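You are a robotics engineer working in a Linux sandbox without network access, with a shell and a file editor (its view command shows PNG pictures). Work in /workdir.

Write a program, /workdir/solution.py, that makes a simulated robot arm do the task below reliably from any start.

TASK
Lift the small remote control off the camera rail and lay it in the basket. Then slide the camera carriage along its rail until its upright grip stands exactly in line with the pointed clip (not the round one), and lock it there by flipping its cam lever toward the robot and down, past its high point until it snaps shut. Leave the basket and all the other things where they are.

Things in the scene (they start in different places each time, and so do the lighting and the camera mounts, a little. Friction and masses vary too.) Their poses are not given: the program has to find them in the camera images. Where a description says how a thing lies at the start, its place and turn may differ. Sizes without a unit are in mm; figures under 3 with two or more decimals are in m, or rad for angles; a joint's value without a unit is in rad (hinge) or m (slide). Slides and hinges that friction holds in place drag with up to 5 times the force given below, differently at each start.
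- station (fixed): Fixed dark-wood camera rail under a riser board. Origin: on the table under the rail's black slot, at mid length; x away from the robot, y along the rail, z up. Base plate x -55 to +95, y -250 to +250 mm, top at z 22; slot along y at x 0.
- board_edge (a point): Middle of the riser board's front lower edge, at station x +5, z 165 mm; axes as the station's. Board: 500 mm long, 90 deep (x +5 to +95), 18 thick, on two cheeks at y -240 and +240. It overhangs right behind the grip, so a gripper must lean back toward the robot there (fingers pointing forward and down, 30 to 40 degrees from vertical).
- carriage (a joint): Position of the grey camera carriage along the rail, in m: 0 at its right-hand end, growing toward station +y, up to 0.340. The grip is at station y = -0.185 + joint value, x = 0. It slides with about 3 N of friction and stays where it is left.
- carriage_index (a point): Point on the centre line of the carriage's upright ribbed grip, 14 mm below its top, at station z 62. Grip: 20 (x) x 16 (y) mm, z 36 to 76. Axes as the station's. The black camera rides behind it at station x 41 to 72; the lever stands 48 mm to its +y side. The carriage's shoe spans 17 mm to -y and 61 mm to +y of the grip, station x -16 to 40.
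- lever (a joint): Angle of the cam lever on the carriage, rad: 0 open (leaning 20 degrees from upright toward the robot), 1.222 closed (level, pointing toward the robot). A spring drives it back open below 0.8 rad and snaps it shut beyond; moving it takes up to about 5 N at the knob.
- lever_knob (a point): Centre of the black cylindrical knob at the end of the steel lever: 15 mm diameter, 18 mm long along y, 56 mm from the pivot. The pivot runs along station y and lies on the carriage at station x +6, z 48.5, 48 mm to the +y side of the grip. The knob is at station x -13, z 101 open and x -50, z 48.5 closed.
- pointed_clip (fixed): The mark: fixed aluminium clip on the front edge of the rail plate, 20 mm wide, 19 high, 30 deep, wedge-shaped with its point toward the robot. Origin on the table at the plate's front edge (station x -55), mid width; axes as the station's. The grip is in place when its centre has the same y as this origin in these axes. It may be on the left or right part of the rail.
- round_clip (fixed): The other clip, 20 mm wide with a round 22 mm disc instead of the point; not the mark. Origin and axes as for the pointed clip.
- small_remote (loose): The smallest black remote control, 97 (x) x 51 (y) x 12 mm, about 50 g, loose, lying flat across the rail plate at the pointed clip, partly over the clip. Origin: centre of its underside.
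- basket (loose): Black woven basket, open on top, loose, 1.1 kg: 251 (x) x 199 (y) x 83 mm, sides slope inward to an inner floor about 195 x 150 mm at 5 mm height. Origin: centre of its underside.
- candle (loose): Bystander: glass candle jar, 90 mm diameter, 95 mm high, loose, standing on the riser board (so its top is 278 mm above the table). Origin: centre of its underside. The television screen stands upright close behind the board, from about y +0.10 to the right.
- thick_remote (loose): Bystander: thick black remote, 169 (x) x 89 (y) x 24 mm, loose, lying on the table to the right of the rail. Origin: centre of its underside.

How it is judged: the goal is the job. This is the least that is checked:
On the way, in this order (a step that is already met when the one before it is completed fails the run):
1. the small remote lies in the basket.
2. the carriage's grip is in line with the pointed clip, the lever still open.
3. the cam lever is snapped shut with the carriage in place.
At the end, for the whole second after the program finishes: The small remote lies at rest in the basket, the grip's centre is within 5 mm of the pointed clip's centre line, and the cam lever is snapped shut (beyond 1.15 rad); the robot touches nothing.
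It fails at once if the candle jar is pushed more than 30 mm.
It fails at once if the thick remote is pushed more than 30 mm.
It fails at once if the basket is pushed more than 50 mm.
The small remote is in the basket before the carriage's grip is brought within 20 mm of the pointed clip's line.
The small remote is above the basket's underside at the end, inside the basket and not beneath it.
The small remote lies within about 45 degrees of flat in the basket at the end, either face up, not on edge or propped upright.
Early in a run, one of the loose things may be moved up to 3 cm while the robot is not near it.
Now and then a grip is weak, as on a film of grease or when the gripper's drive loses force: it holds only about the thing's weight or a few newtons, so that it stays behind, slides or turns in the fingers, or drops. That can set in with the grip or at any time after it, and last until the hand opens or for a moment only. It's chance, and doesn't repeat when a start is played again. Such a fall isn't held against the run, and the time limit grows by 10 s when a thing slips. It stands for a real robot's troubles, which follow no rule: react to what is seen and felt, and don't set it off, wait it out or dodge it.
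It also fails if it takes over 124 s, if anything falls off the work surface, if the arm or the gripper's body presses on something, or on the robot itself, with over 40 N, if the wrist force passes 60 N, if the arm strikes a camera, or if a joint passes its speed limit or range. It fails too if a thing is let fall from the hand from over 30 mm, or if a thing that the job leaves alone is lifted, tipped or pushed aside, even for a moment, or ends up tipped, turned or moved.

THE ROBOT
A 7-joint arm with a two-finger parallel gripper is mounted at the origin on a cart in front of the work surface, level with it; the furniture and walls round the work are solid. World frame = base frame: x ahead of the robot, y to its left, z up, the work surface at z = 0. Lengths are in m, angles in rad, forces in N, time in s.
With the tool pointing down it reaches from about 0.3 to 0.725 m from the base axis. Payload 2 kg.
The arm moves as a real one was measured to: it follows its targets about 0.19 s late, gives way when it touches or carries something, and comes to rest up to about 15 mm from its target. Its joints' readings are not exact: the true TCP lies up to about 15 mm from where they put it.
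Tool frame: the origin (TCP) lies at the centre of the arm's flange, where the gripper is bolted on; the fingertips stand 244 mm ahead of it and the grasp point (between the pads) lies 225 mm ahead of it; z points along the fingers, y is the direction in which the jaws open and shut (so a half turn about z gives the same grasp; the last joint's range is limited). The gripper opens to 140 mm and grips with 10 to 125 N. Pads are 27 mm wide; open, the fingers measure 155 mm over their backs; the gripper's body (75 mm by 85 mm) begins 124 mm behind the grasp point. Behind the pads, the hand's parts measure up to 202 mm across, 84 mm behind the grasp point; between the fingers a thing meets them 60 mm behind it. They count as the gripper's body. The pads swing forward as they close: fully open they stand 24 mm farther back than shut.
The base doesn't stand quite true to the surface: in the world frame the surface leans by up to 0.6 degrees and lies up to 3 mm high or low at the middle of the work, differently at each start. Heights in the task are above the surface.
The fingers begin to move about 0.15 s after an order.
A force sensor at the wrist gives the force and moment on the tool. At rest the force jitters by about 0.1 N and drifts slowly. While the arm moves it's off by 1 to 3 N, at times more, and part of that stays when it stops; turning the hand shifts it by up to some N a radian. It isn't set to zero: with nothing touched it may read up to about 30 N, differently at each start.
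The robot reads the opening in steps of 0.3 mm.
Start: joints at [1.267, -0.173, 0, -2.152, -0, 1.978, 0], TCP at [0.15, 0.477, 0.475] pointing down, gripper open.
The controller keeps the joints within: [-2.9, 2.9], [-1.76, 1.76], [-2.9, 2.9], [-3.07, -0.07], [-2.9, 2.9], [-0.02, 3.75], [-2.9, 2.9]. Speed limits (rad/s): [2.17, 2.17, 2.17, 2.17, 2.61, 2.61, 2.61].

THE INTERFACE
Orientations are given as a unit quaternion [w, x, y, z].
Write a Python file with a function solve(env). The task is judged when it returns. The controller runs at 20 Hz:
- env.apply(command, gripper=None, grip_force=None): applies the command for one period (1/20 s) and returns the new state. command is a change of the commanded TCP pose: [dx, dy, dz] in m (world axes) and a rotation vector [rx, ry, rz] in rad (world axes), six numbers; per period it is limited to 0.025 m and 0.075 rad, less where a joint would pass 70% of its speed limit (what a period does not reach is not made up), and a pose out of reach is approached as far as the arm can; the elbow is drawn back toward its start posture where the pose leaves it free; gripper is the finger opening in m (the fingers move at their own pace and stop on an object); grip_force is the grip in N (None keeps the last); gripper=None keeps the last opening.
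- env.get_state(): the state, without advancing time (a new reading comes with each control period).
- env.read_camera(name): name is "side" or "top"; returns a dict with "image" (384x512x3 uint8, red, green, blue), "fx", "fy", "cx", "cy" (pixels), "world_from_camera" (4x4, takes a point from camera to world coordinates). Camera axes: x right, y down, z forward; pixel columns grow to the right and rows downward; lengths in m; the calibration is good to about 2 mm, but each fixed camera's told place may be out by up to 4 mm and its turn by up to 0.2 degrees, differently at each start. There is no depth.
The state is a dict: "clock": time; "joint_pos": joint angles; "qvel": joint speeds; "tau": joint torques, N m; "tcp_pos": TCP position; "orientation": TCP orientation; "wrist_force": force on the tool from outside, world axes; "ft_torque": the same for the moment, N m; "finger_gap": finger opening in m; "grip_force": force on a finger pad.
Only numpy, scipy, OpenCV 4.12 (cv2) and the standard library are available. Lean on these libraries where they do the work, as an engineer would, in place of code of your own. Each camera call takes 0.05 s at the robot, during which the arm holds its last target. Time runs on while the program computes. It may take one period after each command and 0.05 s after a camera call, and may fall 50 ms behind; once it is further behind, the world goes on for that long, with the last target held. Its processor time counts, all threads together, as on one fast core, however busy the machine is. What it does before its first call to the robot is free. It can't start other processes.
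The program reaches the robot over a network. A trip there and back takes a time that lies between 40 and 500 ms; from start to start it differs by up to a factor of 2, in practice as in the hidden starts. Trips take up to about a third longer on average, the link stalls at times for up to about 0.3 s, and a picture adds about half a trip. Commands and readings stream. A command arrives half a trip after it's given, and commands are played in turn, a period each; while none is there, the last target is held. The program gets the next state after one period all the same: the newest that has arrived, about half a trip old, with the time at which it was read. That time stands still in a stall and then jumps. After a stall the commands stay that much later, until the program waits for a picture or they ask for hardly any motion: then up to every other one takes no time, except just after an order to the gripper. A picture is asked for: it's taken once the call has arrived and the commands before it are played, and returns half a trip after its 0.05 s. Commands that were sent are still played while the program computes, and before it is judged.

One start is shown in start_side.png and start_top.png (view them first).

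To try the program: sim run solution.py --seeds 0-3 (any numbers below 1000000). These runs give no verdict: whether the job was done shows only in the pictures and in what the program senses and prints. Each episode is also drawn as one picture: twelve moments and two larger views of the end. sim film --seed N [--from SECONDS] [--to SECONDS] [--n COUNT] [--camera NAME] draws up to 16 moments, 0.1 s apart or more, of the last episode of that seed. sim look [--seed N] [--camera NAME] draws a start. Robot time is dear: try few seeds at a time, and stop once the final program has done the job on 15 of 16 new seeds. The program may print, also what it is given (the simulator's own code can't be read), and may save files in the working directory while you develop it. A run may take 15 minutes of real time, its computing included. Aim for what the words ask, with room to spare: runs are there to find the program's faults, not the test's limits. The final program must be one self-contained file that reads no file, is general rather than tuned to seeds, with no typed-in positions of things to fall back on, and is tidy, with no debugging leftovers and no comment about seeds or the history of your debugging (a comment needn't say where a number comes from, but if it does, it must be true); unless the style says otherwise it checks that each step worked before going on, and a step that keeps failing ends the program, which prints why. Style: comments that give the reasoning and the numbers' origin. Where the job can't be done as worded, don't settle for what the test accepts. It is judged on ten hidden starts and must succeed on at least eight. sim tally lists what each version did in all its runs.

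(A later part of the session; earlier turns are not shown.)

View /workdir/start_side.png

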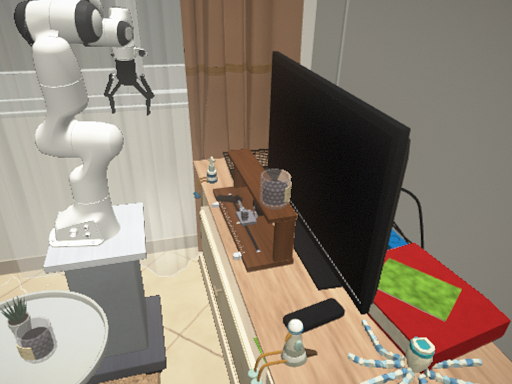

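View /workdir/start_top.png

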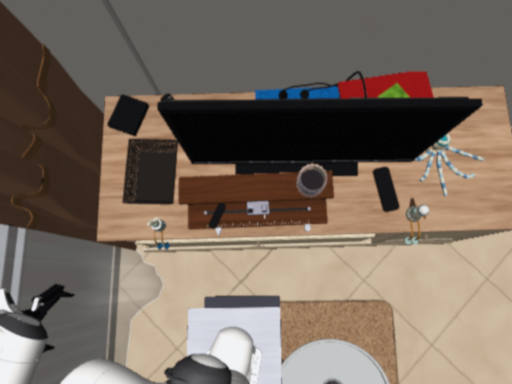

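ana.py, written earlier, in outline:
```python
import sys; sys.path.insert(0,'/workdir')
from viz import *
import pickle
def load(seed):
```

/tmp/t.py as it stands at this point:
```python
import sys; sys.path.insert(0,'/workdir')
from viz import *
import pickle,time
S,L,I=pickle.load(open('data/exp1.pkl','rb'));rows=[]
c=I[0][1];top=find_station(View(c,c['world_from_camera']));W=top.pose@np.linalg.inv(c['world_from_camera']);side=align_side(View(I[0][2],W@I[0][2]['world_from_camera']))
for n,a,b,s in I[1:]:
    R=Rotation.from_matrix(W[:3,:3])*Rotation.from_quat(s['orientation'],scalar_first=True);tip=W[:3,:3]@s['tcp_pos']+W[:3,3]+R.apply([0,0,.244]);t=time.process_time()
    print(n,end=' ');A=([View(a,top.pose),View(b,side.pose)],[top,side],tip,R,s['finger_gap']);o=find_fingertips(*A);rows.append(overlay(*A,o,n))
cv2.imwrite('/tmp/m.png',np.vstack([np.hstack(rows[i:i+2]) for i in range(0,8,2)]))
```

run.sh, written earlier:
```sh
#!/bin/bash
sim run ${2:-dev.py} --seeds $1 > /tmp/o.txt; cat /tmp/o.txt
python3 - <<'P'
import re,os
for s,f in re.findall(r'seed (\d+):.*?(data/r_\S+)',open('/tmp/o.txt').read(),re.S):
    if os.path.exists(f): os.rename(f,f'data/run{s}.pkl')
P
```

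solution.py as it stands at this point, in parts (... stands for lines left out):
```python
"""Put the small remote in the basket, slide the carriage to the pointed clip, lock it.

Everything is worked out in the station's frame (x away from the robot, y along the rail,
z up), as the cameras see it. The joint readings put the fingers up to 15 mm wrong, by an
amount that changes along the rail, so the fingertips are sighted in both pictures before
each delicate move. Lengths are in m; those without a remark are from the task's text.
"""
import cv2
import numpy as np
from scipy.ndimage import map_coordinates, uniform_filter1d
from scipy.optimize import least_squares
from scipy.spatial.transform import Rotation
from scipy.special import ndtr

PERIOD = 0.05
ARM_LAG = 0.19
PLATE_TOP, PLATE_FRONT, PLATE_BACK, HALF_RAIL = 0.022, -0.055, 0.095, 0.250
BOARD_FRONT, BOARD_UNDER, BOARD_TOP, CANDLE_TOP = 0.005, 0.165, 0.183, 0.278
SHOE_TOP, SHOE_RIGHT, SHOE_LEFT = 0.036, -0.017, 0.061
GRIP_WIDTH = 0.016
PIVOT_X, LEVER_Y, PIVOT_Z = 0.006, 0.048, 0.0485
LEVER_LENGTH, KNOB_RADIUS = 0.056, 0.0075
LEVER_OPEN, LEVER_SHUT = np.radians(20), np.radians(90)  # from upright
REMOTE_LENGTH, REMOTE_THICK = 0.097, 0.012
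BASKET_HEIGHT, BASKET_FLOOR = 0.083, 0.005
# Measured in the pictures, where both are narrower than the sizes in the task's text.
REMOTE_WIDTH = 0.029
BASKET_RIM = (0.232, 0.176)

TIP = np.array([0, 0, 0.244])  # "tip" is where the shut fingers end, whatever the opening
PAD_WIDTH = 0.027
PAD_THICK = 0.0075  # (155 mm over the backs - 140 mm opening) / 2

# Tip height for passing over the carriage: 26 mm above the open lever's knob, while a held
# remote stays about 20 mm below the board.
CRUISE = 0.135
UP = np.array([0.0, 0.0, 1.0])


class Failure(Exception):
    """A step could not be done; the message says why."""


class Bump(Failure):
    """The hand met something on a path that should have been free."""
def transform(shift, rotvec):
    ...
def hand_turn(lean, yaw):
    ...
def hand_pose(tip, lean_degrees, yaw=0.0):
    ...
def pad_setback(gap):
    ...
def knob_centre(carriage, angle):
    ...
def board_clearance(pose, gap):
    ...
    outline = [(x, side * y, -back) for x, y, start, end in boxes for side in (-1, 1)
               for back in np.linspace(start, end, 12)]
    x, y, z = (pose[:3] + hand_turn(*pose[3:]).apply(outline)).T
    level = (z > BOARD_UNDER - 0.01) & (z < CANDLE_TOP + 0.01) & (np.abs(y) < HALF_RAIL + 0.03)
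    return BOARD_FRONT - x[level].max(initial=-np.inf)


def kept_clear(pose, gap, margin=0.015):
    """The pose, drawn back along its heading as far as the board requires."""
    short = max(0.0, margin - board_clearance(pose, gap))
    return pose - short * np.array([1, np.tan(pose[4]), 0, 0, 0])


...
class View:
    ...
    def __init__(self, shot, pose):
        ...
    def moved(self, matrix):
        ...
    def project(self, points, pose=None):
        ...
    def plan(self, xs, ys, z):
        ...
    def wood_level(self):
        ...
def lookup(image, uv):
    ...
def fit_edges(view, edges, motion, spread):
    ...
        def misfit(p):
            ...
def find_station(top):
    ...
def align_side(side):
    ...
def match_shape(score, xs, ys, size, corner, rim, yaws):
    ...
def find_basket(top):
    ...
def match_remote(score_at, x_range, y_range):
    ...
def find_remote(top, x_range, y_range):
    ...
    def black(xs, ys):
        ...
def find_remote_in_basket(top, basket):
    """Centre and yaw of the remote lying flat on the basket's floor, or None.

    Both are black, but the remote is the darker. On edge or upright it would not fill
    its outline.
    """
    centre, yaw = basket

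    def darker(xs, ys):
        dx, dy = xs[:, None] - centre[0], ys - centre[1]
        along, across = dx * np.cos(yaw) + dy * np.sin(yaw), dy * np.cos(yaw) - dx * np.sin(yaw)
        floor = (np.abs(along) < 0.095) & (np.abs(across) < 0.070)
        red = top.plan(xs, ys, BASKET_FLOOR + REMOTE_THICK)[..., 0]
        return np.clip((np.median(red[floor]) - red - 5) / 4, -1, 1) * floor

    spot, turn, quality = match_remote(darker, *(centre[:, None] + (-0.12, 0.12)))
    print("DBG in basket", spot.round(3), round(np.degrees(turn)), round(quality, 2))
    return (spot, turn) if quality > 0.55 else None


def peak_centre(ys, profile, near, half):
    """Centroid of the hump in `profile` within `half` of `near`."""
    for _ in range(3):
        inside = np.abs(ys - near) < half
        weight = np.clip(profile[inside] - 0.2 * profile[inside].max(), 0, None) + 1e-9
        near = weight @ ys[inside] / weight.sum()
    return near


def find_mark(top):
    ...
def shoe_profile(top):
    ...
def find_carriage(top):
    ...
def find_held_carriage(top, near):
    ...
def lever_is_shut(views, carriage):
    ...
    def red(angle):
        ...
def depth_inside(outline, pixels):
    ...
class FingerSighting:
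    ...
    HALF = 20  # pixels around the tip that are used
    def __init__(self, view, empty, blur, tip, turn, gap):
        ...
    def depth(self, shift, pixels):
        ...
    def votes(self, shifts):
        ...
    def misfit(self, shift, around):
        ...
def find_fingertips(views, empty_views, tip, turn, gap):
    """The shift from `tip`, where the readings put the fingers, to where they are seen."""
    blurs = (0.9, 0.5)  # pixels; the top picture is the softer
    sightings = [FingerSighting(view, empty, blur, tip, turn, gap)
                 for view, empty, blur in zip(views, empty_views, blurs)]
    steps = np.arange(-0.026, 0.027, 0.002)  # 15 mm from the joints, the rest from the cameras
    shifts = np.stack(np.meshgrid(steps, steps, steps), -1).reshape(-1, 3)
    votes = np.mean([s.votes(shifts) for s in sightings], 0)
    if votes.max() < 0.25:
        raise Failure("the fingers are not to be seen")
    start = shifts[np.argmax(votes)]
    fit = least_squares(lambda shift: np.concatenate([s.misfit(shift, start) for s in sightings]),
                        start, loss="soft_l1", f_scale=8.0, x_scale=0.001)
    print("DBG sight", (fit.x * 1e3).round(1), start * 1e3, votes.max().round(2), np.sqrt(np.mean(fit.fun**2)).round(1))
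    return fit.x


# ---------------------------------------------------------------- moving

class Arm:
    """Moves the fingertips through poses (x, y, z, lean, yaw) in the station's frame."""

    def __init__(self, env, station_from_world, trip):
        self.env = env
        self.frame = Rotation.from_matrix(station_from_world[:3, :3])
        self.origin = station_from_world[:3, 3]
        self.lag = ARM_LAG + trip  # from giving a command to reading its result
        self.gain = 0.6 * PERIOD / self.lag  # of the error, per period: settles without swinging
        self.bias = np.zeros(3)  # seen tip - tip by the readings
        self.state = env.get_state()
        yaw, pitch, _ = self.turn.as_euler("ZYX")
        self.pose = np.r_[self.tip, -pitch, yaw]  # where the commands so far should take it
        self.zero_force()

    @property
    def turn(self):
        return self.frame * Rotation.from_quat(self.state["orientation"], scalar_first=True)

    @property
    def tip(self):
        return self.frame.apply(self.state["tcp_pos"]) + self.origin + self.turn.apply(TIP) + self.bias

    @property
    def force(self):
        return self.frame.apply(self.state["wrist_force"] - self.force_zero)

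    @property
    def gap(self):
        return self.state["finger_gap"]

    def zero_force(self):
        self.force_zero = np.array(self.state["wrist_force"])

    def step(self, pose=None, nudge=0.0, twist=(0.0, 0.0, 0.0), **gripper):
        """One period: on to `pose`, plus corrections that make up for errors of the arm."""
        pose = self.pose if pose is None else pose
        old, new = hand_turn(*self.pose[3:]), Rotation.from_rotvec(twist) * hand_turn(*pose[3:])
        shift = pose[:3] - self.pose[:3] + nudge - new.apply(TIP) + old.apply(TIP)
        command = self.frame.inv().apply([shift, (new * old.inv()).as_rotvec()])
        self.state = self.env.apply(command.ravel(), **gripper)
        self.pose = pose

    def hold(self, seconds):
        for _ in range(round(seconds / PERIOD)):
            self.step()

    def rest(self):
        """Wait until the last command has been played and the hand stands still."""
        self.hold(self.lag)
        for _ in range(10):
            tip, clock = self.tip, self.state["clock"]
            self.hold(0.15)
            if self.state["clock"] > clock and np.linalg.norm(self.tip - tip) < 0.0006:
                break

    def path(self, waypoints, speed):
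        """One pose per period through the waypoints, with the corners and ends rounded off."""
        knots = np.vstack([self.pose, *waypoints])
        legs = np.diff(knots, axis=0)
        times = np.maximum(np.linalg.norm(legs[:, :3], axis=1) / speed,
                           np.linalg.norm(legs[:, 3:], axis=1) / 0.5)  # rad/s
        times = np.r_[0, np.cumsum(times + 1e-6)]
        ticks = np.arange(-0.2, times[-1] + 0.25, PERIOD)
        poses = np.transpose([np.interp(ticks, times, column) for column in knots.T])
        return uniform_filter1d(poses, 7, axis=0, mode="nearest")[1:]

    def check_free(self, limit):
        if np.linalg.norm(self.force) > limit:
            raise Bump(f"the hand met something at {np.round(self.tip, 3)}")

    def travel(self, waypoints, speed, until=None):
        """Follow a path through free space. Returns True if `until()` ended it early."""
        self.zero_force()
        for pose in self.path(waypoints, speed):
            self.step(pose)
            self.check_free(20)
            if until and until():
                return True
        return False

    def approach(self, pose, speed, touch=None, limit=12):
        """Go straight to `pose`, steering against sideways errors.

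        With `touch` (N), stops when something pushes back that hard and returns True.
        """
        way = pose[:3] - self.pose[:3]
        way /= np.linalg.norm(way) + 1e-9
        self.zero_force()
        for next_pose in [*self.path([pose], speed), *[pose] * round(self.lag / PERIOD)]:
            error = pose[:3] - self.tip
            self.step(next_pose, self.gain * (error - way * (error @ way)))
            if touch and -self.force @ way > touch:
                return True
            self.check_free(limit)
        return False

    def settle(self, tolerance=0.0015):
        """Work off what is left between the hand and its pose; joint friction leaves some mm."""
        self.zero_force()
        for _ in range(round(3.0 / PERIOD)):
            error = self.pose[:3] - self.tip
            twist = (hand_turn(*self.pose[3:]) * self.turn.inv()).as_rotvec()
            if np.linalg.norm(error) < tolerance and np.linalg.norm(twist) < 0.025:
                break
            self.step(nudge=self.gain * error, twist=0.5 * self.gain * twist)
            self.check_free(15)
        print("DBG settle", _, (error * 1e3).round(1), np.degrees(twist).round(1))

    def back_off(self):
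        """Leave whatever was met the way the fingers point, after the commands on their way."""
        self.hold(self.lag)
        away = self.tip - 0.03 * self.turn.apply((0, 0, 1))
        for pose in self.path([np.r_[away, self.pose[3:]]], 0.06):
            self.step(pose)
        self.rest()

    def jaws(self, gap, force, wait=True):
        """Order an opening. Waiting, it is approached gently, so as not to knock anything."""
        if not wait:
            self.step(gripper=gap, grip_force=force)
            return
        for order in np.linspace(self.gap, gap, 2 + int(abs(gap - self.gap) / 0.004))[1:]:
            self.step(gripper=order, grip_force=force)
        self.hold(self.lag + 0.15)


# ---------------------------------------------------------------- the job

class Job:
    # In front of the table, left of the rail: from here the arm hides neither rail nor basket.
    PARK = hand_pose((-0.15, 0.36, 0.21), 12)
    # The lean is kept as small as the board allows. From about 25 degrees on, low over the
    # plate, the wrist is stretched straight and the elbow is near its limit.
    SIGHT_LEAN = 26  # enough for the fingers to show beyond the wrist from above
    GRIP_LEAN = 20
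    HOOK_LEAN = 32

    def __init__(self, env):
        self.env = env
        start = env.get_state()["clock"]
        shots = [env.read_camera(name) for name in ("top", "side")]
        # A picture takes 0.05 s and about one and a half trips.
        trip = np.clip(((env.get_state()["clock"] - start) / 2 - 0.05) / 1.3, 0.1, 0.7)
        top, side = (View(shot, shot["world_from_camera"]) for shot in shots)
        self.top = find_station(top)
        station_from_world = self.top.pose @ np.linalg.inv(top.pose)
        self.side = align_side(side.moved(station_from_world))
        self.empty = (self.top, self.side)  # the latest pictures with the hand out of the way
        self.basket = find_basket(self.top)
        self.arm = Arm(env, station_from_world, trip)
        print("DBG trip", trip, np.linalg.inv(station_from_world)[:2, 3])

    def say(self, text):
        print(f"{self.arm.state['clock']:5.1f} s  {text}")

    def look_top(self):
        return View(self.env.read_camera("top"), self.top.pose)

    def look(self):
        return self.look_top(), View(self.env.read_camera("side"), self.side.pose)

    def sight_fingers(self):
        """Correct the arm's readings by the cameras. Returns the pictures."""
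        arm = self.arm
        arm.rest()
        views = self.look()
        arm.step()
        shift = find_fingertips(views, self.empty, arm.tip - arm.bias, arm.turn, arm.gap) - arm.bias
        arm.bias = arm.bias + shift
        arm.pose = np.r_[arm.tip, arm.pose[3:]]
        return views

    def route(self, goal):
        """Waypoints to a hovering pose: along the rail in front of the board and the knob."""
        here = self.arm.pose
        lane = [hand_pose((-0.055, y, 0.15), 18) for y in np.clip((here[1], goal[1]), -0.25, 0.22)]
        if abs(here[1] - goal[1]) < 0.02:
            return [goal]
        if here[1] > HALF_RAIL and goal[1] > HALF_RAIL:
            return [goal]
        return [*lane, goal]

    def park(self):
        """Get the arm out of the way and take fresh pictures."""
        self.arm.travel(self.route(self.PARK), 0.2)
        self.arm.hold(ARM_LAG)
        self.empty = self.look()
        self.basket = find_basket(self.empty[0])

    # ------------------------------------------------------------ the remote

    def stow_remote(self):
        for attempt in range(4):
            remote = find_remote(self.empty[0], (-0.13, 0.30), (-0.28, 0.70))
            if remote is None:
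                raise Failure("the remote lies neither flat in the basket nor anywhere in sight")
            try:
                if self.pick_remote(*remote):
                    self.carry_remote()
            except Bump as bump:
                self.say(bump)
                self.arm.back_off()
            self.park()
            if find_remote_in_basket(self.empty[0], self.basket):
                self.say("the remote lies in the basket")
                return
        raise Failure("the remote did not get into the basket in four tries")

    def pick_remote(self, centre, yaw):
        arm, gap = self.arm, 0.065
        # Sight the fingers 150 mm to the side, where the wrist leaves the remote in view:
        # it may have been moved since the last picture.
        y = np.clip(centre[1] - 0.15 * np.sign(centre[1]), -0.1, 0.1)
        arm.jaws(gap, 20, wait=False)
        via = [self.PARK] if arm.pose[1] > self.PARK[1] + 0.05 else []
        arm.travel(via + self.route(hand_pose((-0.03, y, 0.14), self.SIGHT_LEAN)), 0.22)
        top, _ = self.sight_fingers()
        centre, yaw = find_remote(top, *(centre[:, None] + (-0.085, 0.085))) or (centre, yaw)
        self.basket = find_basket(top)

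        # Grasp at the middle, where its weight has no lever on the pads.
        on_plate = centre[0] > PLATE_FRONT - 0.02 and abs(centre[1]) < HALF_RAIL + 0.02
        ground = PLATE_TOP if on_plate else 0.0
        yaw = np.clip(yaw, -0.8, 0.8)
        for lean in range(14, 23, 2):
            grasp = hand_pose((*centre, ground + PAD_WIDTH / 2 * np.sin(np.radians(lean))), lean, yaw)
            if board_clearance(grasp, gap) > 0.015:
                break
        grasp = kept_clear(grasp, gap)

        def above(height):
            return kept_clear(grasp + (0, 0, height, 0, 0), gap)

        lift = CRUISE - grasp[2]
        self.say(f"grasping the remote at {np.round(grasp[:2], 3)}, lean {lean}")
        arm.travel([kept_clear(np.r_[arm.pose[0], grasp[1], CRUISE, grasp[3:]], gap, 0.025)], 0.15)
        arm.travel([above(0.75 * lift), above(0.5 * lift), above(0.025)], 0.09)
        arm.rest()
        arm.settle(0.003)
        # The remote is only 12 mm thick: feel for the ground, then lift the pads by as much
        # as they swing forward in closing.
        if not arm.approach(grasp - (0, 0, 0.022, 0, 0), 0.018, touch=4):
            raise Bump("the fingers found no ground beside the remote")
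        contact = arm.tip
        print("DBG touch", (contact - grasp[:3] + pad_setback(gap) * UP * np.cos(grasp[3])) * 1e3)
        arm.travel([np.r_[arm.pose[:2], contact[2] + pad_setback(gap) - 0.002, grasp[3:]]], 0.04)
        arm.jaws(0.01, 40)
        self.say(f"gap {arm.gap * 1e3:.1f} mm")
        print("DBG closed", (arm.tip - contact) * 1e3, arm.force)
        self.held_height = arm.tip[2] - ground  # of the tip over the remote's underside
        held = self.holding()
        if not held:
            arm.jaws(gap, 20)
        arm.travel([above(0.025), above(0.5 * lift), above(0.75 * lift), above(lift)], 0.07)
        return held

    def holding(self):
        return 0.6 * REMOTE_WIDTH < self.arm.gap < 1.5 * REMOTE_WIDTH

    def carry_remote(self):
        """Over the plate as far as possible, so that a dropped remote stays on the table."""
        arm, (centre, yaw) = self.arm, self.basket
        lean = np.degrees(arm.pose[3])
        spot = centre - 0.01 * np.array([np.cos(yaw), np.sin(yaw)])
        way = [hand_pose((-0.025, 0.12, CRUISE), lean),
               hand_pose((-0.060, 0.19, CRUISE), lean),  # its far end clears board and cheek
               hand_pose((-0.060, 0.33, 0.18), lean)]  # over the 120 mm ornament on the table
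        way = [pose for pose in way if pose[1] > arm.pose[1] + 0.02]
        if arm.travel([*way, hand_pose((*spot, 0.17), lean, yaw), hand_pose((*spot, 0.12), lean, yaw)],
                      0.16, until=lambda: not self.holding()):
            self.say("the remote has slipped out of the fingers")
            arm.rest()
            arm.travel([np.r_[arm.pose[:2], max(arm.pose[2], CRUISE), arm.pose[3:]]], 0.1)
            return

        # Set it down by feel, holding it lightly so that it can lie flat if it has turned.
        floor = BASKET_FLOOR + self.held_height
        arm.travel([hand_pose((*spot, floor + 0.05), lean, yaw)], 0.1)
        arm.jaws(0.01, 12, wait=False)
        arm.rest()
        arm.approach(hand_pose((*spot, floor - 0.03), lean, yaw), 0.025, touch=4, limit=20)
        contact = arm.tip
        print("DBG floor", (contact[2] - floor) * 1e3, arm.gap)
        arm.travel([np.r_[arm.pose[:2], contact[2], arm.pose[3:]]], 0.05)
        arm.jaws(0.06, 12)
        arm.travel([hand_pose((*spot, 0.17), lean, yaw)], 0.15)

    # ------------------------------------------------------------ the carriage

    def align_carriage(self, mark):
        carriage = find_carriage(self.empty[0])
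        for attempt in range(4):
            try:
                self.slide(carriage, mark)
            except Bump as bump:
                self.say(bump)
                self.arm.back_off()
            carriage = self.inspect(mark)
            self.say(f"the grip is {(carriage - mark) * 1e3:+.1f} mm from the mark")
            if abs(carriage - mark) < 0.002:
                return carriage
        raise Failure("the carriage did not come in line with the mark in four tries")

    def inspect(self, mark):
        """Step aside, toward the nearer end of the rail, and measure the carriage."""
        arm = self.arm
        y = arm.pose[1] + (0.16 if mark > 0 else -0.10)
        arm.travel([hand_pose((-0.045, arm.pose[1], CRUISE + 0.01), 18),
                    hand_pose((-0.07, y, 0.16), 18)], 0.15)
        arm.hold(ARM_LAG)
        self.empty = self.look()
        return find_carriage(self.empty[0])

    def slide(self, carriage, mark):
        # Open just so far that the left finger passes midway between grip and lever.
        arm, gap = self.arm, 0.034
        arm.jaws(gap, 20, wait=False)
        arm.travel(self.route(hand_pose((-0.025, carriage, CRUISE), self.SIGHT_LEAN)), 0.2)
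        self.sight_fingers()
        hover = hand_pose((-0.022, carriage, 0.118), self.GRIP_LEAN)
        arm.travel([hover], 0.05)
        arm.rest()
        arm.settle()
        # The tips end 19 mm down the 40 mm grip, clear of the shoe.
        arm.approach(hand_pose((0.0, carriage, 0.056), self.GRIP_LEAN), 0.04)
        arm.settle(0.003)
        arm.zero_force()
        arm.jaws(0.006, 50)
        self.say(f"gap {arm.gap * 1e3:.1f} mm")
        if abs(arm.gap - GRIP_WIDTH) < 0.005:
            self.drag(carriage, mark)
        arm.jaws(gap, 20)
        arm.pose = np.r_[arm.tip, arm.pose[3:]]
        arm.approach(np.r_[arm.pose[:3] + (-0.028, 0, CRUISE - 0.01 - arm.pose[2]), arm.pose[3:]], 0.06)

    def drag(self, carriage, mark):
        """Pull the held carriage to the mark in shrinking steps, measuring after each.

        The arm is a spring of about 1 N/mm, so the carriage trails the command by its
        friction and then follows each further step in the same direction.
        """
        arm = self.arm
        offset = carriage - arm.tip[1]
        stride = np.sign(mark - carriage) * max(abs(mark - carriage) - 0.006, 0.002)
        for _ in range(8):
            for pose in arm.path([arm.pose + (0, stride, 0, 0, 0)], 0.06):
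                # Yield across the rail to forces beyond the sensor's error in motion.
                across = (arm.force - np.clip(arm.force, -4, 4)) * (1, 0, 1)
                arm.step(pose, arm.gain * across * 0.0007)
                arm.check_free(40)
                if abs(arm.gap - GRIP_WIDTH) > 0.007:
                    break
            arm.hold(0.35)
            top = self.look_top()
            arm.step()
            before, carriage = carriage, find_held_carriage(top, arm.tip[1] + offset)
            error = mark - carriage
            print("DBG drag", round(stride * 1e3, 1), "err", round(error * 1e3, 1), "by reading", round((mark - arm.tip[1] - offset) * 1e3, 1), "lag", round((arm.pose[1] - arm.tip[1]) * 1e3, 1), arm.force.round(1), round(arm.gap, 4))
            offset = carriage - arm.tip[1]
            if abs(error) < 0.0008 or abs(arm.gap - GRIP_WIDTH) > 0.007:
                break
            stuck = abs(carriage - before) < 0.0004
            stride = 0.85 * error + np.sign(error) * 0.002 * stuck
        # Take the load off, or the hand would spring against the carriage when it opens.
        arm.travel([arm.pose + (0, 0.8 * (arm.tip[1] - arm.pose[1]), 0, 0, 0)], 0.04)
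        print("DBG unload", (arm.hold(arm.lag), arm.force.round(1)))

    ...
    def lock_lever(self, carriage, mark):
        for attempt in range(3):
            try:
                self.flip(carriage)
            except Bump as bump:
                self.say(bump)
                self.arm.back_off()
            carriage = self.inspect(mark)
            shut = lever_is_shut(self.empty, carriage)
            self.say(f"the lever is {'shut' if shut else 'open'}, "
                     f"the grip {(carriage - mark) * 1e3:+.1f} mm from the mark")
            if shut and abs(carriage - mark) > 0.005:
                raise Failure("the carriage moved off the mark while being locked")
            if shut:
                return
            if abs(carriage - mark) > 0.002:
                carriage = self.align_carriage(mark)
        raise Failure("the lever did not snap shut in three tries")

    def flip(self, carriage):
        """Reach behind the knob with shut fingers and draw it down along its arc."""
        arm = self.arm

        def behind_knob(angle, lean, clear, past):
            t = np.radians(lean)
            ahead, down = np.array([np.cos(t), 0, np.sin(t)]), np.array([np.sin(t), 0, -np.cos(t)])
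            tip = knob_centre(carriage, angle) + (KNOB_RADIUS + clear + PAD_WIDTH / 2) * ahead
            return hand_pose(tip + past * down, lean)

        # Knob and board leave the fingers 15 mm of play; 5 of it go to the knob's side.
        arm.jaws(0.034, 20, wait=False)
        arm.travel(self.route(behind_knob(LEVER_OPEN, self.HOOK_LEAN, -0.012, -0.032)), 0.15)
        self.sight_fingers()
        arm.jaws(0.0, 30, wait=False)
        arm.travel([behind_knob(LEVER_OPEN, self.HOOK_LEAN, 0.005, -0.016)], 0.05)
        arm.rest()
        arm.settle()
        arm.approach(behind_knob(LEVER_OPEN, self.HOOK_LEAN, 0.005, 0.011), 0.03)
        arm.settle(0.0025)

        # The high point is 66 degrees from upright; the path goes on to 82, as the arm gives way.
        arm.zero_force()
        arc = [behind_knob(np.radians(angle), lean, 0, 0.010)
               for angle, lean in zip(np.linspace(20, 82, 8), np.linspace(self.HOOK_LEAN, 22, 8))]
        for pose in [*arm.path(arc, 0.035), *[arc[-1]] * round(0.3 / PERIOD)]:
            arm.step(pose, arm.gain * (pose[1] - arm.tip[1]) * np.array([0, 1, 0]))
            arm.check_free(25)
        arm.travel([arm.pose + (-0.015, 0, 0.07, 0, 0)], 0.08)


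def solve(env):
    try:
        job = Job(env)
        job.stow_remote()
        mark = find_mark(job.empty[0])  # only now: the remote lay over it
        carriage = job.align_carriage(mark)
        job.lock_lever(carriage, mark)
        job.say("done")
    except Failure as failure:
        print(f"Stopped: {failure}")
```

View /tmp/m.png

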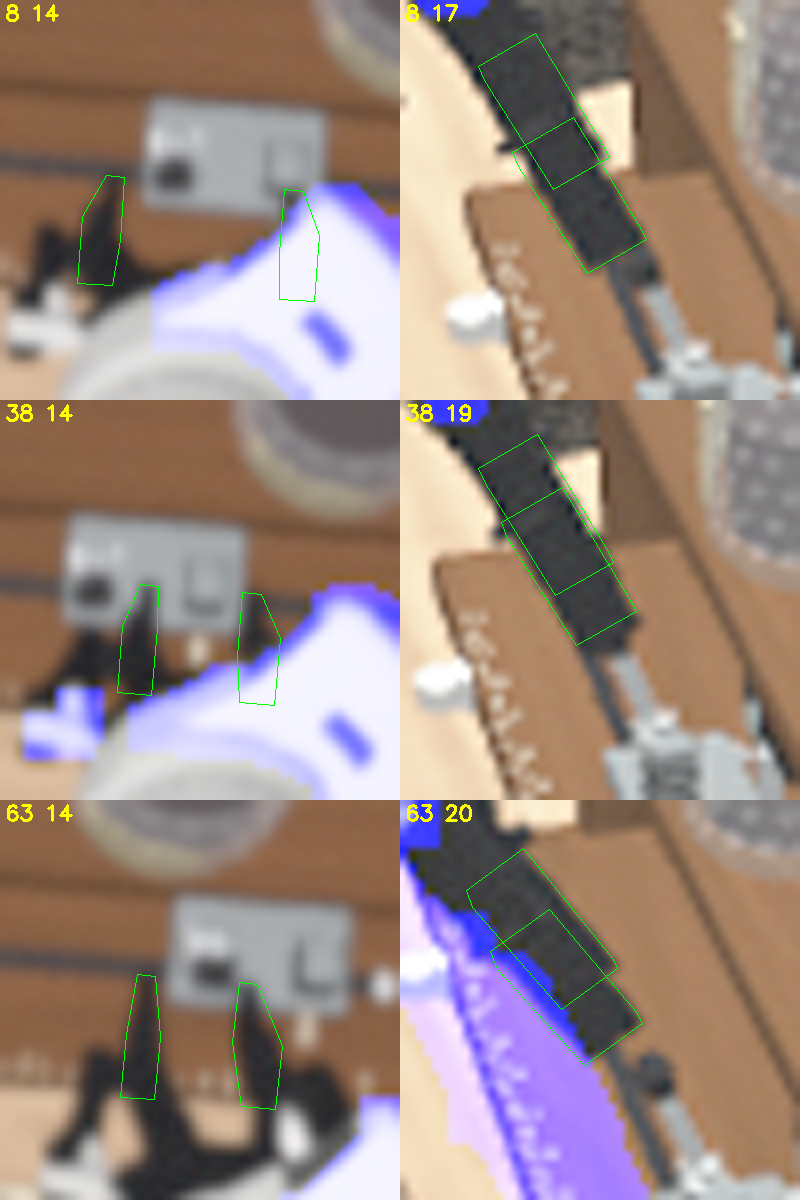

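```bash
cd /workdir; cat > /tmp/t.py <<'E'
import sys; sys.path.insert(0,'/workdir')
from ana import *
import solution,io,contextlib
cases=[]
S,L,I=pickle.load(open('data/exp1.pkl','rb'))
c=I[0][1];top=find_station(View(c,c['world_from_camera']));W=top.pose@np.linalg.inv(c['world_from_camera']);side=align_side(View(I[0][2],W@I[0][2]['world_from_camera']))
for n,a,b,s in I[1:]: cases.append(([View(a,top.pose),View(b,side.pose)],[top,side],*tip(s,W),s['finger_gap']))
L,I,top,side,W=load(0)
for i in range(len(I)-1):
    if I[i][0]=='top' and I[i+1][0]=='side':
        V=[View(I[i][1],top.pose),View(I[i+1][1],side.pose)];s=L[min(I[i][2],len(L)-1)][2];t,R=tip(s,W)
        if I[i][2] and R.as_euler('ZYX',degrees=True)[1]<-23: cases.append((V,e,t,R,s['finger_gap']))
        else:
            e=V
            if 25<s['clock']<35: bk=V[0]
for cam in (0,1):
 for g in (1,1.5,2.2):
  for blur in ((.7,.9,1.1) if cam==0 else (.3,.5)):
   out=[]
   for th in (.005,.0075,.01):
    solution.PAD_THICK=th;r=[]
    for V,E,t,R,gap in cases:
        s=FingerSighting(V[cam],E[cam],blur,t,R,gap)
        with contextlib.redirect_stdout(io.StringIO()): x0=find_fingertips(V,E,t,R,gap)
        px=s.pixels+np.round(s.view.project(t+x0)).astype(int);at=tuple(px.T[::-1])
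        def f(x):
            c=ndtr(s.depth(x,px)/blur);return np.r_[((s.ground[at]**g*(1-c)+s.black**g*c)**(1/g)-s.seen[at])*s.usable[at],(x-x0)*1e3]
        r.append(np.sqrt(np.mean(least_squares(f,x0,x_scale=1e-3,loss='soft_l1',f_scale=8).fun**2)))
    out.append(np.mean(r))
   print(cam,g,blur,np.array(out))
b=find_basket(bk);im=bk.plan(np.arange(.2,-.08,-.0005),np.arange(.57,.31,-.0005),.017)
a=side.moved(np.eye(4));u,v=side.project([0.,.3,.05]).astype(int);k=9
im2=cv2.resize(side.image[v-45:v+17,u-30:u+40],None,fx=k,fy=k,interpolation=cv2.INTER_CUBIC)
for x in (.01,.02,.03): cv2.polylines(im2,[((side.project([[x,.23,.022],[x,.23,.1]])-(u-30,v-45)+.5)*k).astype('i4')],False,(0,255,0))
f=W@[.44,.272,0,1]
for z in (0,.1,.12): cv2.circle(im2,tuple(((side.project([f[0],f[1],z])-(u-30,v-45)+.5)*k).astype(int).tolist()),4,(255,0,0),-1)
cv2.imwrite('/tmp/m.png',np.hstack([(im[:558]*3).clip(0,255),im2.clip(0,255)])[...,::-1].astype('u1'))
print(im[290:300,255:265].mean((0,1)),im[290:300,160:180].mean((0,1)))
E
python3 /tmp/t.py
```

View /tmp/m.png

```text
0 1 0.7 [11.5 12.4 16. ]
0 1 0.9 [11.  11.9 15.2]
0 1 1.1 [11.1 11.9 14.9]
0 1.5 0.7 [12.2 12.4 15.5]
0 1.5 0.9 [12.1 12.2 15.1]
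0 1.5 1.1 [12.5 12.5 14.9]
0 2.2 0.7 [13.3 13.  15.4]
0 2.2 0.9 [13.8 13.3 15.3]
0 2.2 1.1 [14.5 14.  15.6]
1 1 0.3 [10.3 11.1 11.2]
1 1 0.5 [8.1 8.4 9.2]
1 1.5 0.3 [ 9.4 10.2 10.2]
1 1.5 0.5 [6.9 7.  7.6]
1 2.2 0.3 [8.5 8.6 9.1]
1 2.2 0.5 [6.6 6.5 6.8]
[24.6 24.5 26. ] [45.9 40.1 35.7]
```

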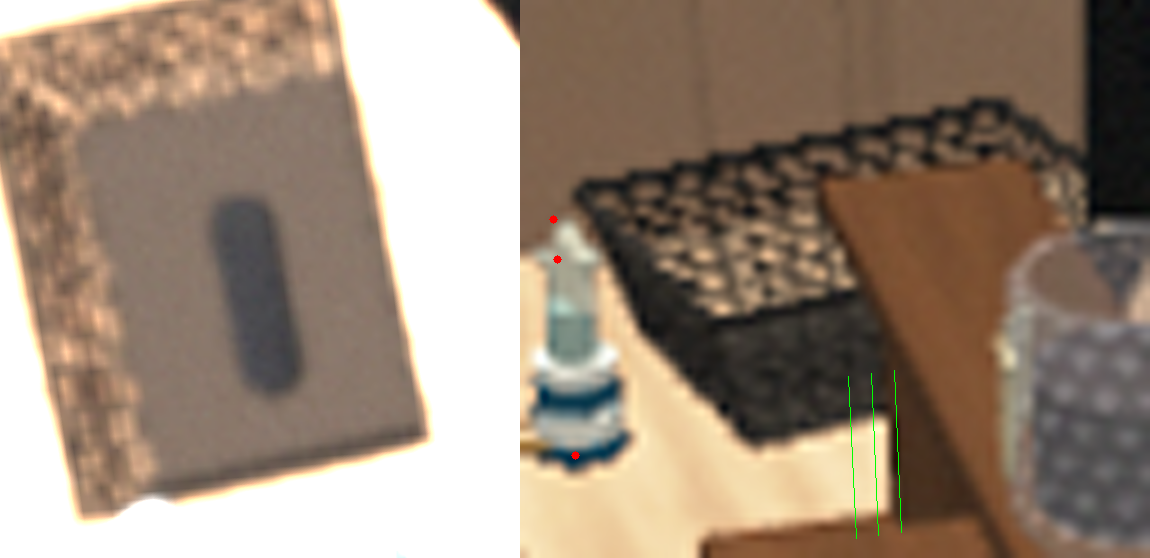

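```bash
cd /workdir; python3 - <<'E'
s=open('solution.py').read()
def rep(a,b):
    global s
    assert s.count(a)==1,(s.count(a),a)
    s=s.replace(a,b)
def between(a,b,new):
    global s
    i=s.index(a);j=s.index(b,i);s=s[:i]+new+s[j:]
rep('import cv2\n','from collections import deque\n\nimport cv2\n')
rep("PAD_THICK = 0.0075  # (155 mm over the backs - 140 mm opening) / 2","PAD_THICK = 0.006  # at the very end, fitted to the pictures")
rep("floor = (np.abs(along) < 0.095) & (np.abs(across) < 0.070)","inside = (np.abs(along) < BASKET_RIM[0] / 2) & (np.abs(across) < BASKET_RIM[1] / 2 + 0.01)")
rep("np.clip((np.median(red[floor]) - red - 5) / 4, -1, 1) * floor","np.clip((np.median(red[inside]) - red - 8) / 4, -1, 1) * inside")
rep("quality > 0.55 else None\n\n\ndef peak","quality > 0.48 else None\n\n\ndef peak")
rep('''        self.lag = ARM_LAG + trip  # from giving a command to reading its result
        self.gain = 0.6 * PERIOD / self.lag  # of the error, per period: settles without swinging
''','''        # From giving a command to reading most of its result; the 0.2 s are from logged moves.
        self.lag = trip + ARM_LAG + 0.2
        self.on_the_way = deque(maxlen=round(self.lag / PERIOD))  # corrections not yet in the readings
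''')
between("    def step(self","    def hold(",'''    def step(self, pose=None, correction=(0.0,) * 6, **gripper):
        """One period: on to `pose`, plus a shift and a twist that make up for the arm's errors."""
        pose = self.pose if pose is None else pose
        old, new = hand_turn(*self.pose[3:]), Rotation.from_rotvec(correction[3:]) * hand_turn(*pose[3:])
        shift = pose[:3] - self.pose[:3] + correction[:3] - new.apply(TIP) + old.apply(TIP)
        command = self.frame.inv().apply([shift, (new * old.inv()).as_rotvec()])
        self.state = self.env.apply(command.ravel(), **gripper)
        self.on_the_way.append(correction)
        self.pose = pose

    def steer(self, pose, error, twist=(0.0, 0.0, 0.0)):
        """A step that works off an error, less what is already on its way, so as not to overshoot."""
        self.step(pose, 0.2 * (np.r_[error, twist] - np.sum(self.on_the_way, 0)))

''')
rep("self.step(next_pose, self.gain * (error - way * (error @ way)))","self.steer(next_pose, error - way * (error @ way))")
between("    def settle(","    def back_off",'''    def settle(self, tolerance):
        """Work off what is left between the hand and its pose; joint friction leaves some mm."""
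        self.zero_force()
        for _ in range(round(2.5 / PERIOD)):
            error = self.pose[:3] - self.tip
            twist = (hand_turn(*self.pose[3:]) * self.turn.inv()).as_rotvec()
            askew = np.linalg.norm(twist) > 0.035  # more than friction explains
            if np.linalg.norm(error) < tolerance and not askew:
                break
            self.steer(self.pose, error, twist * askew)
            self.check_free(15)
        print("DBG settle", _, (error * 1e3).round(1), np.degrees(twist).round(1))

''')
rep("        self.hold(self.lag)\n        for _ in range(10):","        self.hold(self.lag - 0.15)\n        for _ in range(10):")
rep("self.hold(self.lag + 0.15)","self.hold(self.lag)")
between("    def route(","    def park(",'''    def route(self, goal):
        """Waypoints to a hovering pose, keeping in front of the board and above the knob."""
        ends = (self.arm.pose[1], goal[1])
        if abs(ends[0] - ends[1]) < 0.02 or min(ends) > HALF_RAIL + 0.05:
            return [goal]
        return [hand_pose((-0.06, y, np.interp(y, (0.15, 0.3), (0.15, 0.18))), 18)
                for y in np.clip(ends, -0.3, 0.33)] + [goal]

''')
between("    def stow_remote(","    # ------------------------------------------------------------ the carriage",'''    def stow_remote(self):
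        for _ in range(4):
            try:
                if self.holding() or self.pick_remote():
                    self.carry_remote()
            except Bump as bump:
                self.say(bump)
                self.arm.back_off()
                if self.holding():
                    continue
            self.park()
            if find_remote_in_basket(self.empty[0], self.basket):
                self.say("the remote lies in the basket")
                return
        raise Failure("the remote did not get into the basket in four tries")

    def holding(self):
        """The jaws were ordered shut and something keeps them apart."""
        return REMOTE_THICK / 2 < self.arm.gap < 0.055

    def pick_remote(self):
        arm, gap = self.arm, 0.065
        remote = find_remote(self.empty[0], (-0.13, 0.30), (-0.28, 0.70))
        if remote is None:
            raise Failure("the remote lies neither flat in the basket nor anywhere in sight")

        # Sight the fingers 150 mm to the side, where the wrist leaves the remote in view:
        # it may have been moved since the last picture.
        y = np.clip(remote[0][1] - 0.15 * np.sign(remote[0][1]), -0.15, 0.1)
        arm.jaws(gap, 20, wait=False)
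        via = [self.PARK] if arm.pose[1] > self.PARK[1] + 0.05 else []
        arm.travel(via + self.route(hand_pose((-0.03, y, 0.15), self.SIGHT_LEAN)), 0.22)
        top, _ = self.sight_fingers()
        centre, yaw = find_remote(top, *(remote[0][:, None] + (-0.085, 0.085))) or remote
        self.basket = find_basket(top)

        # Grasp at the middle, where its weight has no lever on the pads, leaning just enough
        # to clear the board. Beyond 45 degrees of yaw the closing jaws turn the remote.
        on_plate = centre[0] > PLATE_FRONT - 0.01 and abs(centre[1]) < HALF_RAIL + 0.02
        ground = PLATE_TOP if on_plate else 0.0
        yaw = np.clip(yaw, -np.pi / 4, np.pi / 4)
        for lean in range(14, 23, 2):
            grasp = hand_pose((*centre, ground + PAD_WIDTH / 2 * np.sin(np.radians(lean))), lean, yaw)
            if board_clearance(grasp, gap) > BOARD_MARGIN:
                break
        grasp = kept_clear(grasp, gap)
        self.overhang = REMOTE_LENGTH / 2 + np.linalg.norm(grasp[:2] - centre)
        hover = CRUISE if centre[1] < HALF_RAIL - 0.05 else OVER_TABLE
        climb = [kept_clear(np.r_[grasp[:2], z, grasp[3:]], gap)
                 for z in np.linspace(grasp[2] + 0.022, hover, 4)]

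        self.say(f"grasping the remote at {np.round(grasp[:2], 3)}")
        way_in = self.route(climb[-1])[:-1] if hover == OVER_TABLE else []
        arm.travel([*way_in, kept_clear(climb[-1] + (0, 0, 0.01, 0, 0), gap, 0.025)], 0.15)
        arm.travel(climb[-2::-1], 0.09)
        arm.rest()
        arm.settle(0.004)
        # The remote is only 12 mm thick: feel for the ground, then lift the pads by as much
        # as they swing forward in closing.
        if not arm.approach(grasp - (0, 0, 0.03, 0, 0), 0.016, touch=4):
            raise Bump("the fingers found no ground beside the remote")
        contact = arm.tip
        print("DBG touch", lean, grasp[:2] - centre, (contact - grasp[:3] + pad_setback(gap) * UP * np.cos(grasp[3])) * 1e3)
        arm.travel([np.r_[arm.pose[:2], contact[2] + pad_setback(gap) - 0.002, grasp[3:]]], 0.04)
        arm.jaws(0.0, 40)
        print("DBG closed", arm.gap, (arm.tip - contact) * 1e3, arm.force)
        if not self.holding():
            self.say("the jaws shut on nothing")
            arm.jaws(gap, 20)
        arm.travel(climb, 0.08)
        return self.holding()

    def carry_remote(self):
        """Stay as far in over the plate as the board allows: a dropped remote stays on the table."""
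        arm, (centre, yaw) = self.arm, self.basket
        lean = np.degrees(arm.pose[3])
        spot = centre - 0.01 * np.array([np.cos(yaw), np.sin(yaw)])
        x = BOARD_FRONT - 0.005 - self.overhang  # with its far end in front of the board's edge
        way = [hand_pose((min(x + 0.025, -0.025), 0.14, CRUISE), lean),
               hand_pose((x, 0.20, CRUISE), lean),
               hand_pose((x, 0.27, 0.155), lean),
               hand_pose((x, 0.32, OVER_TABLE), lean)]
        way = [pose for pose in way if pose[1] > arm.pose[1] + 0.02]
        floor = BASKET_FLOOR + PAD_WIDTH / 2 * np.sin(arm.pose[3])
        way += [hand_pose((*spot, z), lean, yaw) for z in (OVER_TABLE - 0.02, floor + 0.05)]
        if arm.travel(way, 0.16, until=lambda: not self.holding()):
            self.say("the remote has slipped out of the fingers")
            arm.hold(0.2)
            arm.travel([kept_clear(np.r_[arm.pose[:2], OVER_TABLE, arm.pose[3:]], 0.0)], 0.12)
            return

        # Set it down by feel. An early touch means it has turned in the fingers and hangs
        # end down; lightly held, it folds flat when pressed on.
        arm.jaws(0.0, 12, wait=False)
        arm.rest()
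        below = hand_pose((*spot, floor - 0.03), lean, yaw)
        if not arm.approach(below, 0.022, touch=4, limit=20):
            raise Bump("the basket's floor was not felt")
        print("DBG floor", (arm.tip[2] - floor) * 1e3, arm.gap)
        if arm.tip[2] > floor + 0.012:
            arm.approach(below, 0.015, touch=8, limit=25)
        arm.travel([np.r_[arm.pose[:2], arm.tip[2], arm.pose[3:]]], 0.05)
        arm.jaws(0.06, 12)
        arm.travel([hand_pose((*spot, OVER_TABLE), lean, yaw)], 0.15)

''')
rep("CRUISE = 0.135\n","CRUISE = 0.135\nOVER_TABLE = 0.18  # the ornament between rail and basket is about 120 mm tall in the pictures\nBOARD_MARGIN = 0.015\n")
rep("margin=0.015","margin=BOARD_MARGIN")
rep("        self.arm = Arm(env, station_from_world, trip)\n","        self.arm = Arm(env, station_from_world, trip)\n        self.overhang = REMOTE_LENGTH / 2  # of the held remote's far end beyond the fingers\n")
between("    def inspect(","    def drag(",'''    def inspect(self):
        """Step aside to the left, behind the carriage for the side camera, and measure it."""
        arm = self.arm
        arm.travel([hand_pose((-0.04, arm.pose[1], CRUISE + 0.01), 20),
                    hand_pose((-0.075, arm.pose[1] + 0.19, 0.17), 18)], 0.18)
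        arm.hold(ARM_LAG)
        self.empty = self.look()
        return find_carriage(self.empty[0])

    def slide(self, carriage, mark):
        # Open just so far that the left finger passes midway between grip and lever.
        arm, gap = self.arm, 0.034
        arm.jaws(gap, 20, wait=False)
        # Sighted from above the knob, the fingers do not merge with it in the side view.
        arm.travel(self.route(hand_pose((-0.025, carriage + LEVER_Y - 0.01, 0.15), self.SIGHT_LEAN)), 0.2)
        self.sight_fingers()
        # The tips end 19 mm down the 40 mm grip, clear of the shoe.
        seat = hand_pose((-0.002, carriage, 0.057), self.GRIP_LEAN)
        arm.travel([seat + (-0.026, 0, 0.09, 0, 0)], 0.08)
        arm.approach(seat + (-0.018, 0, 0.062, 0, 0), 0.05)
        arm.settle(0.0025)
        arm.approach(seat, 0.04)
        print("DBG seat", (arm.tip - seat[:3]) * 1e3)
        arm.jaws(0.0, 50)
        if self.gripping():
            carriage = self.drag(carriage, mark)
        arm.jaws(gap, 20)
        arm.pose = np.r_[arm.tip, arm.pose[3:]]
        arm.approach(hand_pose((-0.03, carriage, CRUISE - 0.01), self.GRIP_LEAN), 0.06)

    def gripping(self):
        return abs(self.arm.gap - GRIP_WIDTH) < 0.006

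''')
s=s.replace("self.inspect(mark)","self.inspect()").replace("for attempt in range","for _ in range")
rep("arm.step(pose, arm.gain * across * 0.0007)","arm.steer(pose, across * 0.0005)")
rep('''                if abs(arm.gap - GRIP_WIDTH) > 0.007:
                    break''','''                if not self.gripping():
                    break''')
rep("abs(error) < 0.0008 or abs(arm.gap - GRIP_WIDTH) > 0.007","abs(error) < 0.0008 or not self.gripping()")
rep('''        print("DBG unload", (arm.hold(arm.lag), arm.force.round(1)))
''','''        return carriage
''')
rep("        offset = carriage - arm.tip[1]\n        stride","        arm.zero_force()\n        offset = carriage - arm.tip[1]\n        stride")
between("        # Knob and board leave","def solve(",'''        # Knob and board leave the fingers 15 mm of play; 7 of it go to the knob's side.
        # The run-up takes the slack out of the joints before the fingers get between them.
        run_up, ready, hooked = (behind_knob(LEVER_OPEN, self.HOOK_LEAN, 0.007, past)
                                 for past in (-0.040, -0.014, 0.011))
        arm.jaws(0.034, 20, wait=False)
        arm.travel(self.route(run_up - (0.016, 0, 0, 0, 0)), 0.18)
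        self.sight_fingers()
        arm.jaws(0.0, 30, wait=False)
        arm.travel([run_up], 0.06)
        arm.approach(ready, 0.04)
        arm.settle(0.002)
        arm.approach(hooked, 0.025)
        print("DBG hooked", (arm.tip - hooked[:3]) * 1e3, arm.force)

        # The high point is 66 degrees from upright. The arm gives way by up to 20 mm, so it
        # is steered on until the fingers themselves have come to 80.
        arm.zero_force()
        arc = [behind_knob(np.radians(angle), lean, 0, 0.010)
               for angle, lean in zip(np.linspace(20, 80, 8), np.linspace(self.HOOK_LEAN, 22, 8))]
        for pose in [*arm.path(arc, 0.035), *[arc[-1]] * round(arm.lag / PERIOD)]:
            arm.steer(pose, (0, pose[1] - arm.tip[1], 0))
            arm.check_free(25)
        for _ in range(round(3.0 / PERIOD)):
            if arm.tip[2] < arm.pose[2] + 0.005 or np.linalg.norm(arm.force) > 15:
                break
            arm.steer(arm.pose, 0.5 * (arm.pose[:3] - arm.tip))
        print("DBG pulled", _, (arm.tip - arm.pose[:3]) * 1e3, arm.force)
        arm.travel([arm.pose + (-0.01, 0, 0.06, 0, 0)], 0.1)


''')
open('solution.py','w').write(s)
E
./run.sh 5-6
```

```text
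seed 5: ran (125.02 s, 0.07 s of it while the program computed)
  peaks (forces smoothed over 0.04 s; joint_speed as a share of its limit): {'wrist_N': 19.74, 'joint_speed': 0.38}
  printed:
    DBG trip 0.3621923076923077 [ 0.49611807 -0.13817797]
    DBG remote [-0.01   0.132] -22 0.72
    DBG sight [-5.7  4.6 -4.1] [-6.  6. -4.] 0.68 9.4
    DBG remote [-0.01   0.132] -22 0.72
      8.9 s  grasping the remote at [-0.011  0.132]
    DBG settle 15 [2.4 3.2 0.2] [ 0.5 -0.5 -0.2]
    DBG touch 22 [-0.00106278  0.00041864] [-3.2413803   0.6860005   0.12615657]
    DBG closed 0.027176 [4.97030869 3.72982761 3.17188276] [ 5.25083651  0.52780878 -7.82802107]
    DBG in basket [0.129 0.426] 12 0.32
    DBG remote [-0.009  0.138] -23 0.71
    DBG sight [-5.4  4.5 -3.9] [-6.  6. -4.] 0.68 7.5
    DBG remote [-0.009  0.138] -23 0.7
     29.9 s  grasping the remote at [-0.013  0.14 ]
    DBG settle 16 [1.6 2.9 0.1] [ 0.5 -0.4 -0.2]
    DBG touch 22 [-0.00432333  0.00183514] [-3.48540689  0.87759834  0.39315368]
    DBG closed 0.030019999999999998 [5.51554607 3.59064962 3.24678734] [ 6.32018433  0.15047645 -9.02938283]
    DBG in basket [0.091 0.418] 12 0.34
    DBG remote [-0.005  0.144] -25 0.68
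    DBG sight [-5.4  4.5 -3.9] [-6.  6. -4.] 0.69 8.2
    DBG remote [-0.005  0.144] -25 0.68
     50.6 s  grasping the remote at [-0.017  0.15 ]
    DBG settle 18 [ 1.4  2.8 -0. ] [ 0.4 -0.4 -0.2]
    DBG touch 22 [-0.01208508  0.00576429] [-3.42908838  0.72086749  0.43918291]
    DBG closed 0.027176 [5.38702371 2.84777586 3.70612897] [ 6.07002739  0.38101335 -8.98918429]
    DBG floor 1.8479008215877175 0.027176
    DBG in basket [0.096 0.471] 13 0.82
     77.0 s  the remote lies in the basket
    DBG clips [[0.5598, 0.1259, 95.3266], [0.9321, -0.1502, 97.4262]]
    DBG carriage [-0.0595 -0.0592 -0.0598]
    DBG sight [-6.3  4.8 -3.1] [-8.  6. -2.] 0.74 11.8
    DBG settle 14 [2.3 0.1 0.7] [-0.1 -0.6 -0.1]
    DBG seat [ 0.30630094 -0.48110619  0.3976416 ]
    DBG drag 179.4 err 41.6 by reading 37.1 lag 33.2 [ -3.7 -12.1   3.7] 0.0133
    DBG drag 35.3 err 7.5 by reading 6.4 lag 33.3 [ -4.2 -12.    5.1] 0.0133
    DBG drag 6.3 err 0.3 by reading 0.6 lag 32.8 [ -0.7 -11.9   0.3] 0.0133
    DBG carriage [0.1251 0.1256 0.1254]
    105.5 s  the grip is -0.5 mm from the mark
    DBG sight [-6.9 -1.4 -1.1] [-6.00000000e+00 -2.08166817e-14 -4.00000000e+00] 0.6 9.4
    DBG settle 16 [ 0.7  0.5 -1.4] [ 0.3 -0.7 -0.4]
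    DBG hooked [-0.17638304 -0.59976034  0.78809755] [-0.18706556  0.04909291 -0.15310009]
    DBG pulled 0 [4.84744038 0.31821908 3.59783692] [-0.67511434  0.20434357  1.47603648]
    DBG carriage [0.1251 0.1256 0.1254]
    DBG lever 0.36773935 1.9291251
    122.4 s  the lever is shut, the grip -0.5 mm from the mark
    122.4 s  done
    data/r_1799216576.581.pkl
seed 6: ran (98.7 s, 0.09 s of it while the program computed)
  peaks (forces smoothed over 0.04 s; joint_speed as a share of its limit): {'wrist_N': 20.86, 'joint_speed': 0.42}
  printed:
    DBG trip 0.23396153846153847 [ 0.47996079 -0.18126637]
    DBG remote [-0.011  0.139] -32 0.7
    DBG sight [-4.2  5.3 -7.8] [-6.  6. -4.] 0.7 7.1
    DBG remote [-0.011  0.139] -32 0.7
      8.3 s  grasping the remote at [-0.026  0.148]
    DBG settle 14 [1.8 3.5 0.1] [ 0.6 -0.5 -0.2]
    DBG touch 22 [-0.01504469  0.0092194 ] [-2.55487502  1.93273171 -0.60881112]
    DBG closed 0.029703999999999998 [6.30491126 2.54491613 3.75737272] [ 5.81080412 -1.58075614 -8.90426551]
    DBG in basket [0.135 0.365] 12 0.18
    DBG remote [-0.01   0.144] -34 0.69
    DBG sight [-4.   5.7 -8. ] [-4.  6. -8.] 0.72 7.0
    DBG remote [-0.01   0.144] -34 0.69
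     28.8 s  grasping the remote at [-0.03   0.158]
    DBG settle 13 [0.8 2.9 0.2] [ 0.5 -0.4 -0.3]
    DBG touch 22 [-0.02046464  0.01406496] [-2.59283708  1.61368631 -0.90242476]
    DBG closed 0.028755999999999997 [5.87185686 1.04086054 4.3622035 ] [  9.2268461   -2.79492584 -11.50829113]
    DBG floor -0.24505509011205073 0.026543999999999998
    DBG in basket [0.126 0.472] 13 0.85
     54.5 s  the remote lies in the basket
    DBG clips [[0.5733, 0.1338, 86.0149], [1.0217, -0.1771, 86.7595]]
    DBG carriage [-0.0405 -0.0402 -0.0407]
    DBG sight [-4.5  5.2 -6.7] [-6.  6. -6.] 0.77 8.0
    DBG settle 9 [ 2.  -0.9  0.7] [-0.2 -0.5 -0. ]
    DBG seat [ 0.07028491 -0.72011931  0.41931891]
    DBG drag 168.3 err 43.6 by reading 40.1 lag 35.4 [ -2.7 -13.6   2.8] 0.0133
    DBG drag 37.1 err 7.4 by reading 5.8 lag 34.6 [ -1.7 -13.    3.1] 0.0133
    DBG drag 6.3 err 0.3 by reading 0.7 lag 34.2 [ -1.1 -13.1   1.6] 0.0133
    DBG carriage [0.1334 0.1337 0.1344]
     80.7 s  the grip is -0.1 mm from the mark
    DBG sight [-6.6  0.  -5.4] [-8.  2. -8.] 0.67 6.1
    DBG settle 15 [ 1.1 -0.3 -1.6] [-0.2 -0.6 -0.3]
    DBG hooked [-0.34964933 -0.58427291  0.65651254] [-0.0576645   0.00764419  0.01729768]
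    DBG pulled 0 [ 5.1329375  -0.83026461  2.75973772] [ 0.13738271  0.04091383 -0.1566594 ]
    DBG carriage [0.1334 0.1337 0.1343]
    DBG lever 0.38575703 1.8448169
     96.4 s  the lever is shut, the grip -0.0 mm from the mark
     96.4 s  done
    data/r_1799216540.129.pkl
seed 5 drawn, picture: /workdir/pics/film_24_5.png
seed 6 drawn, picture: /workdir/pics/film_24_6.png
2 run
```

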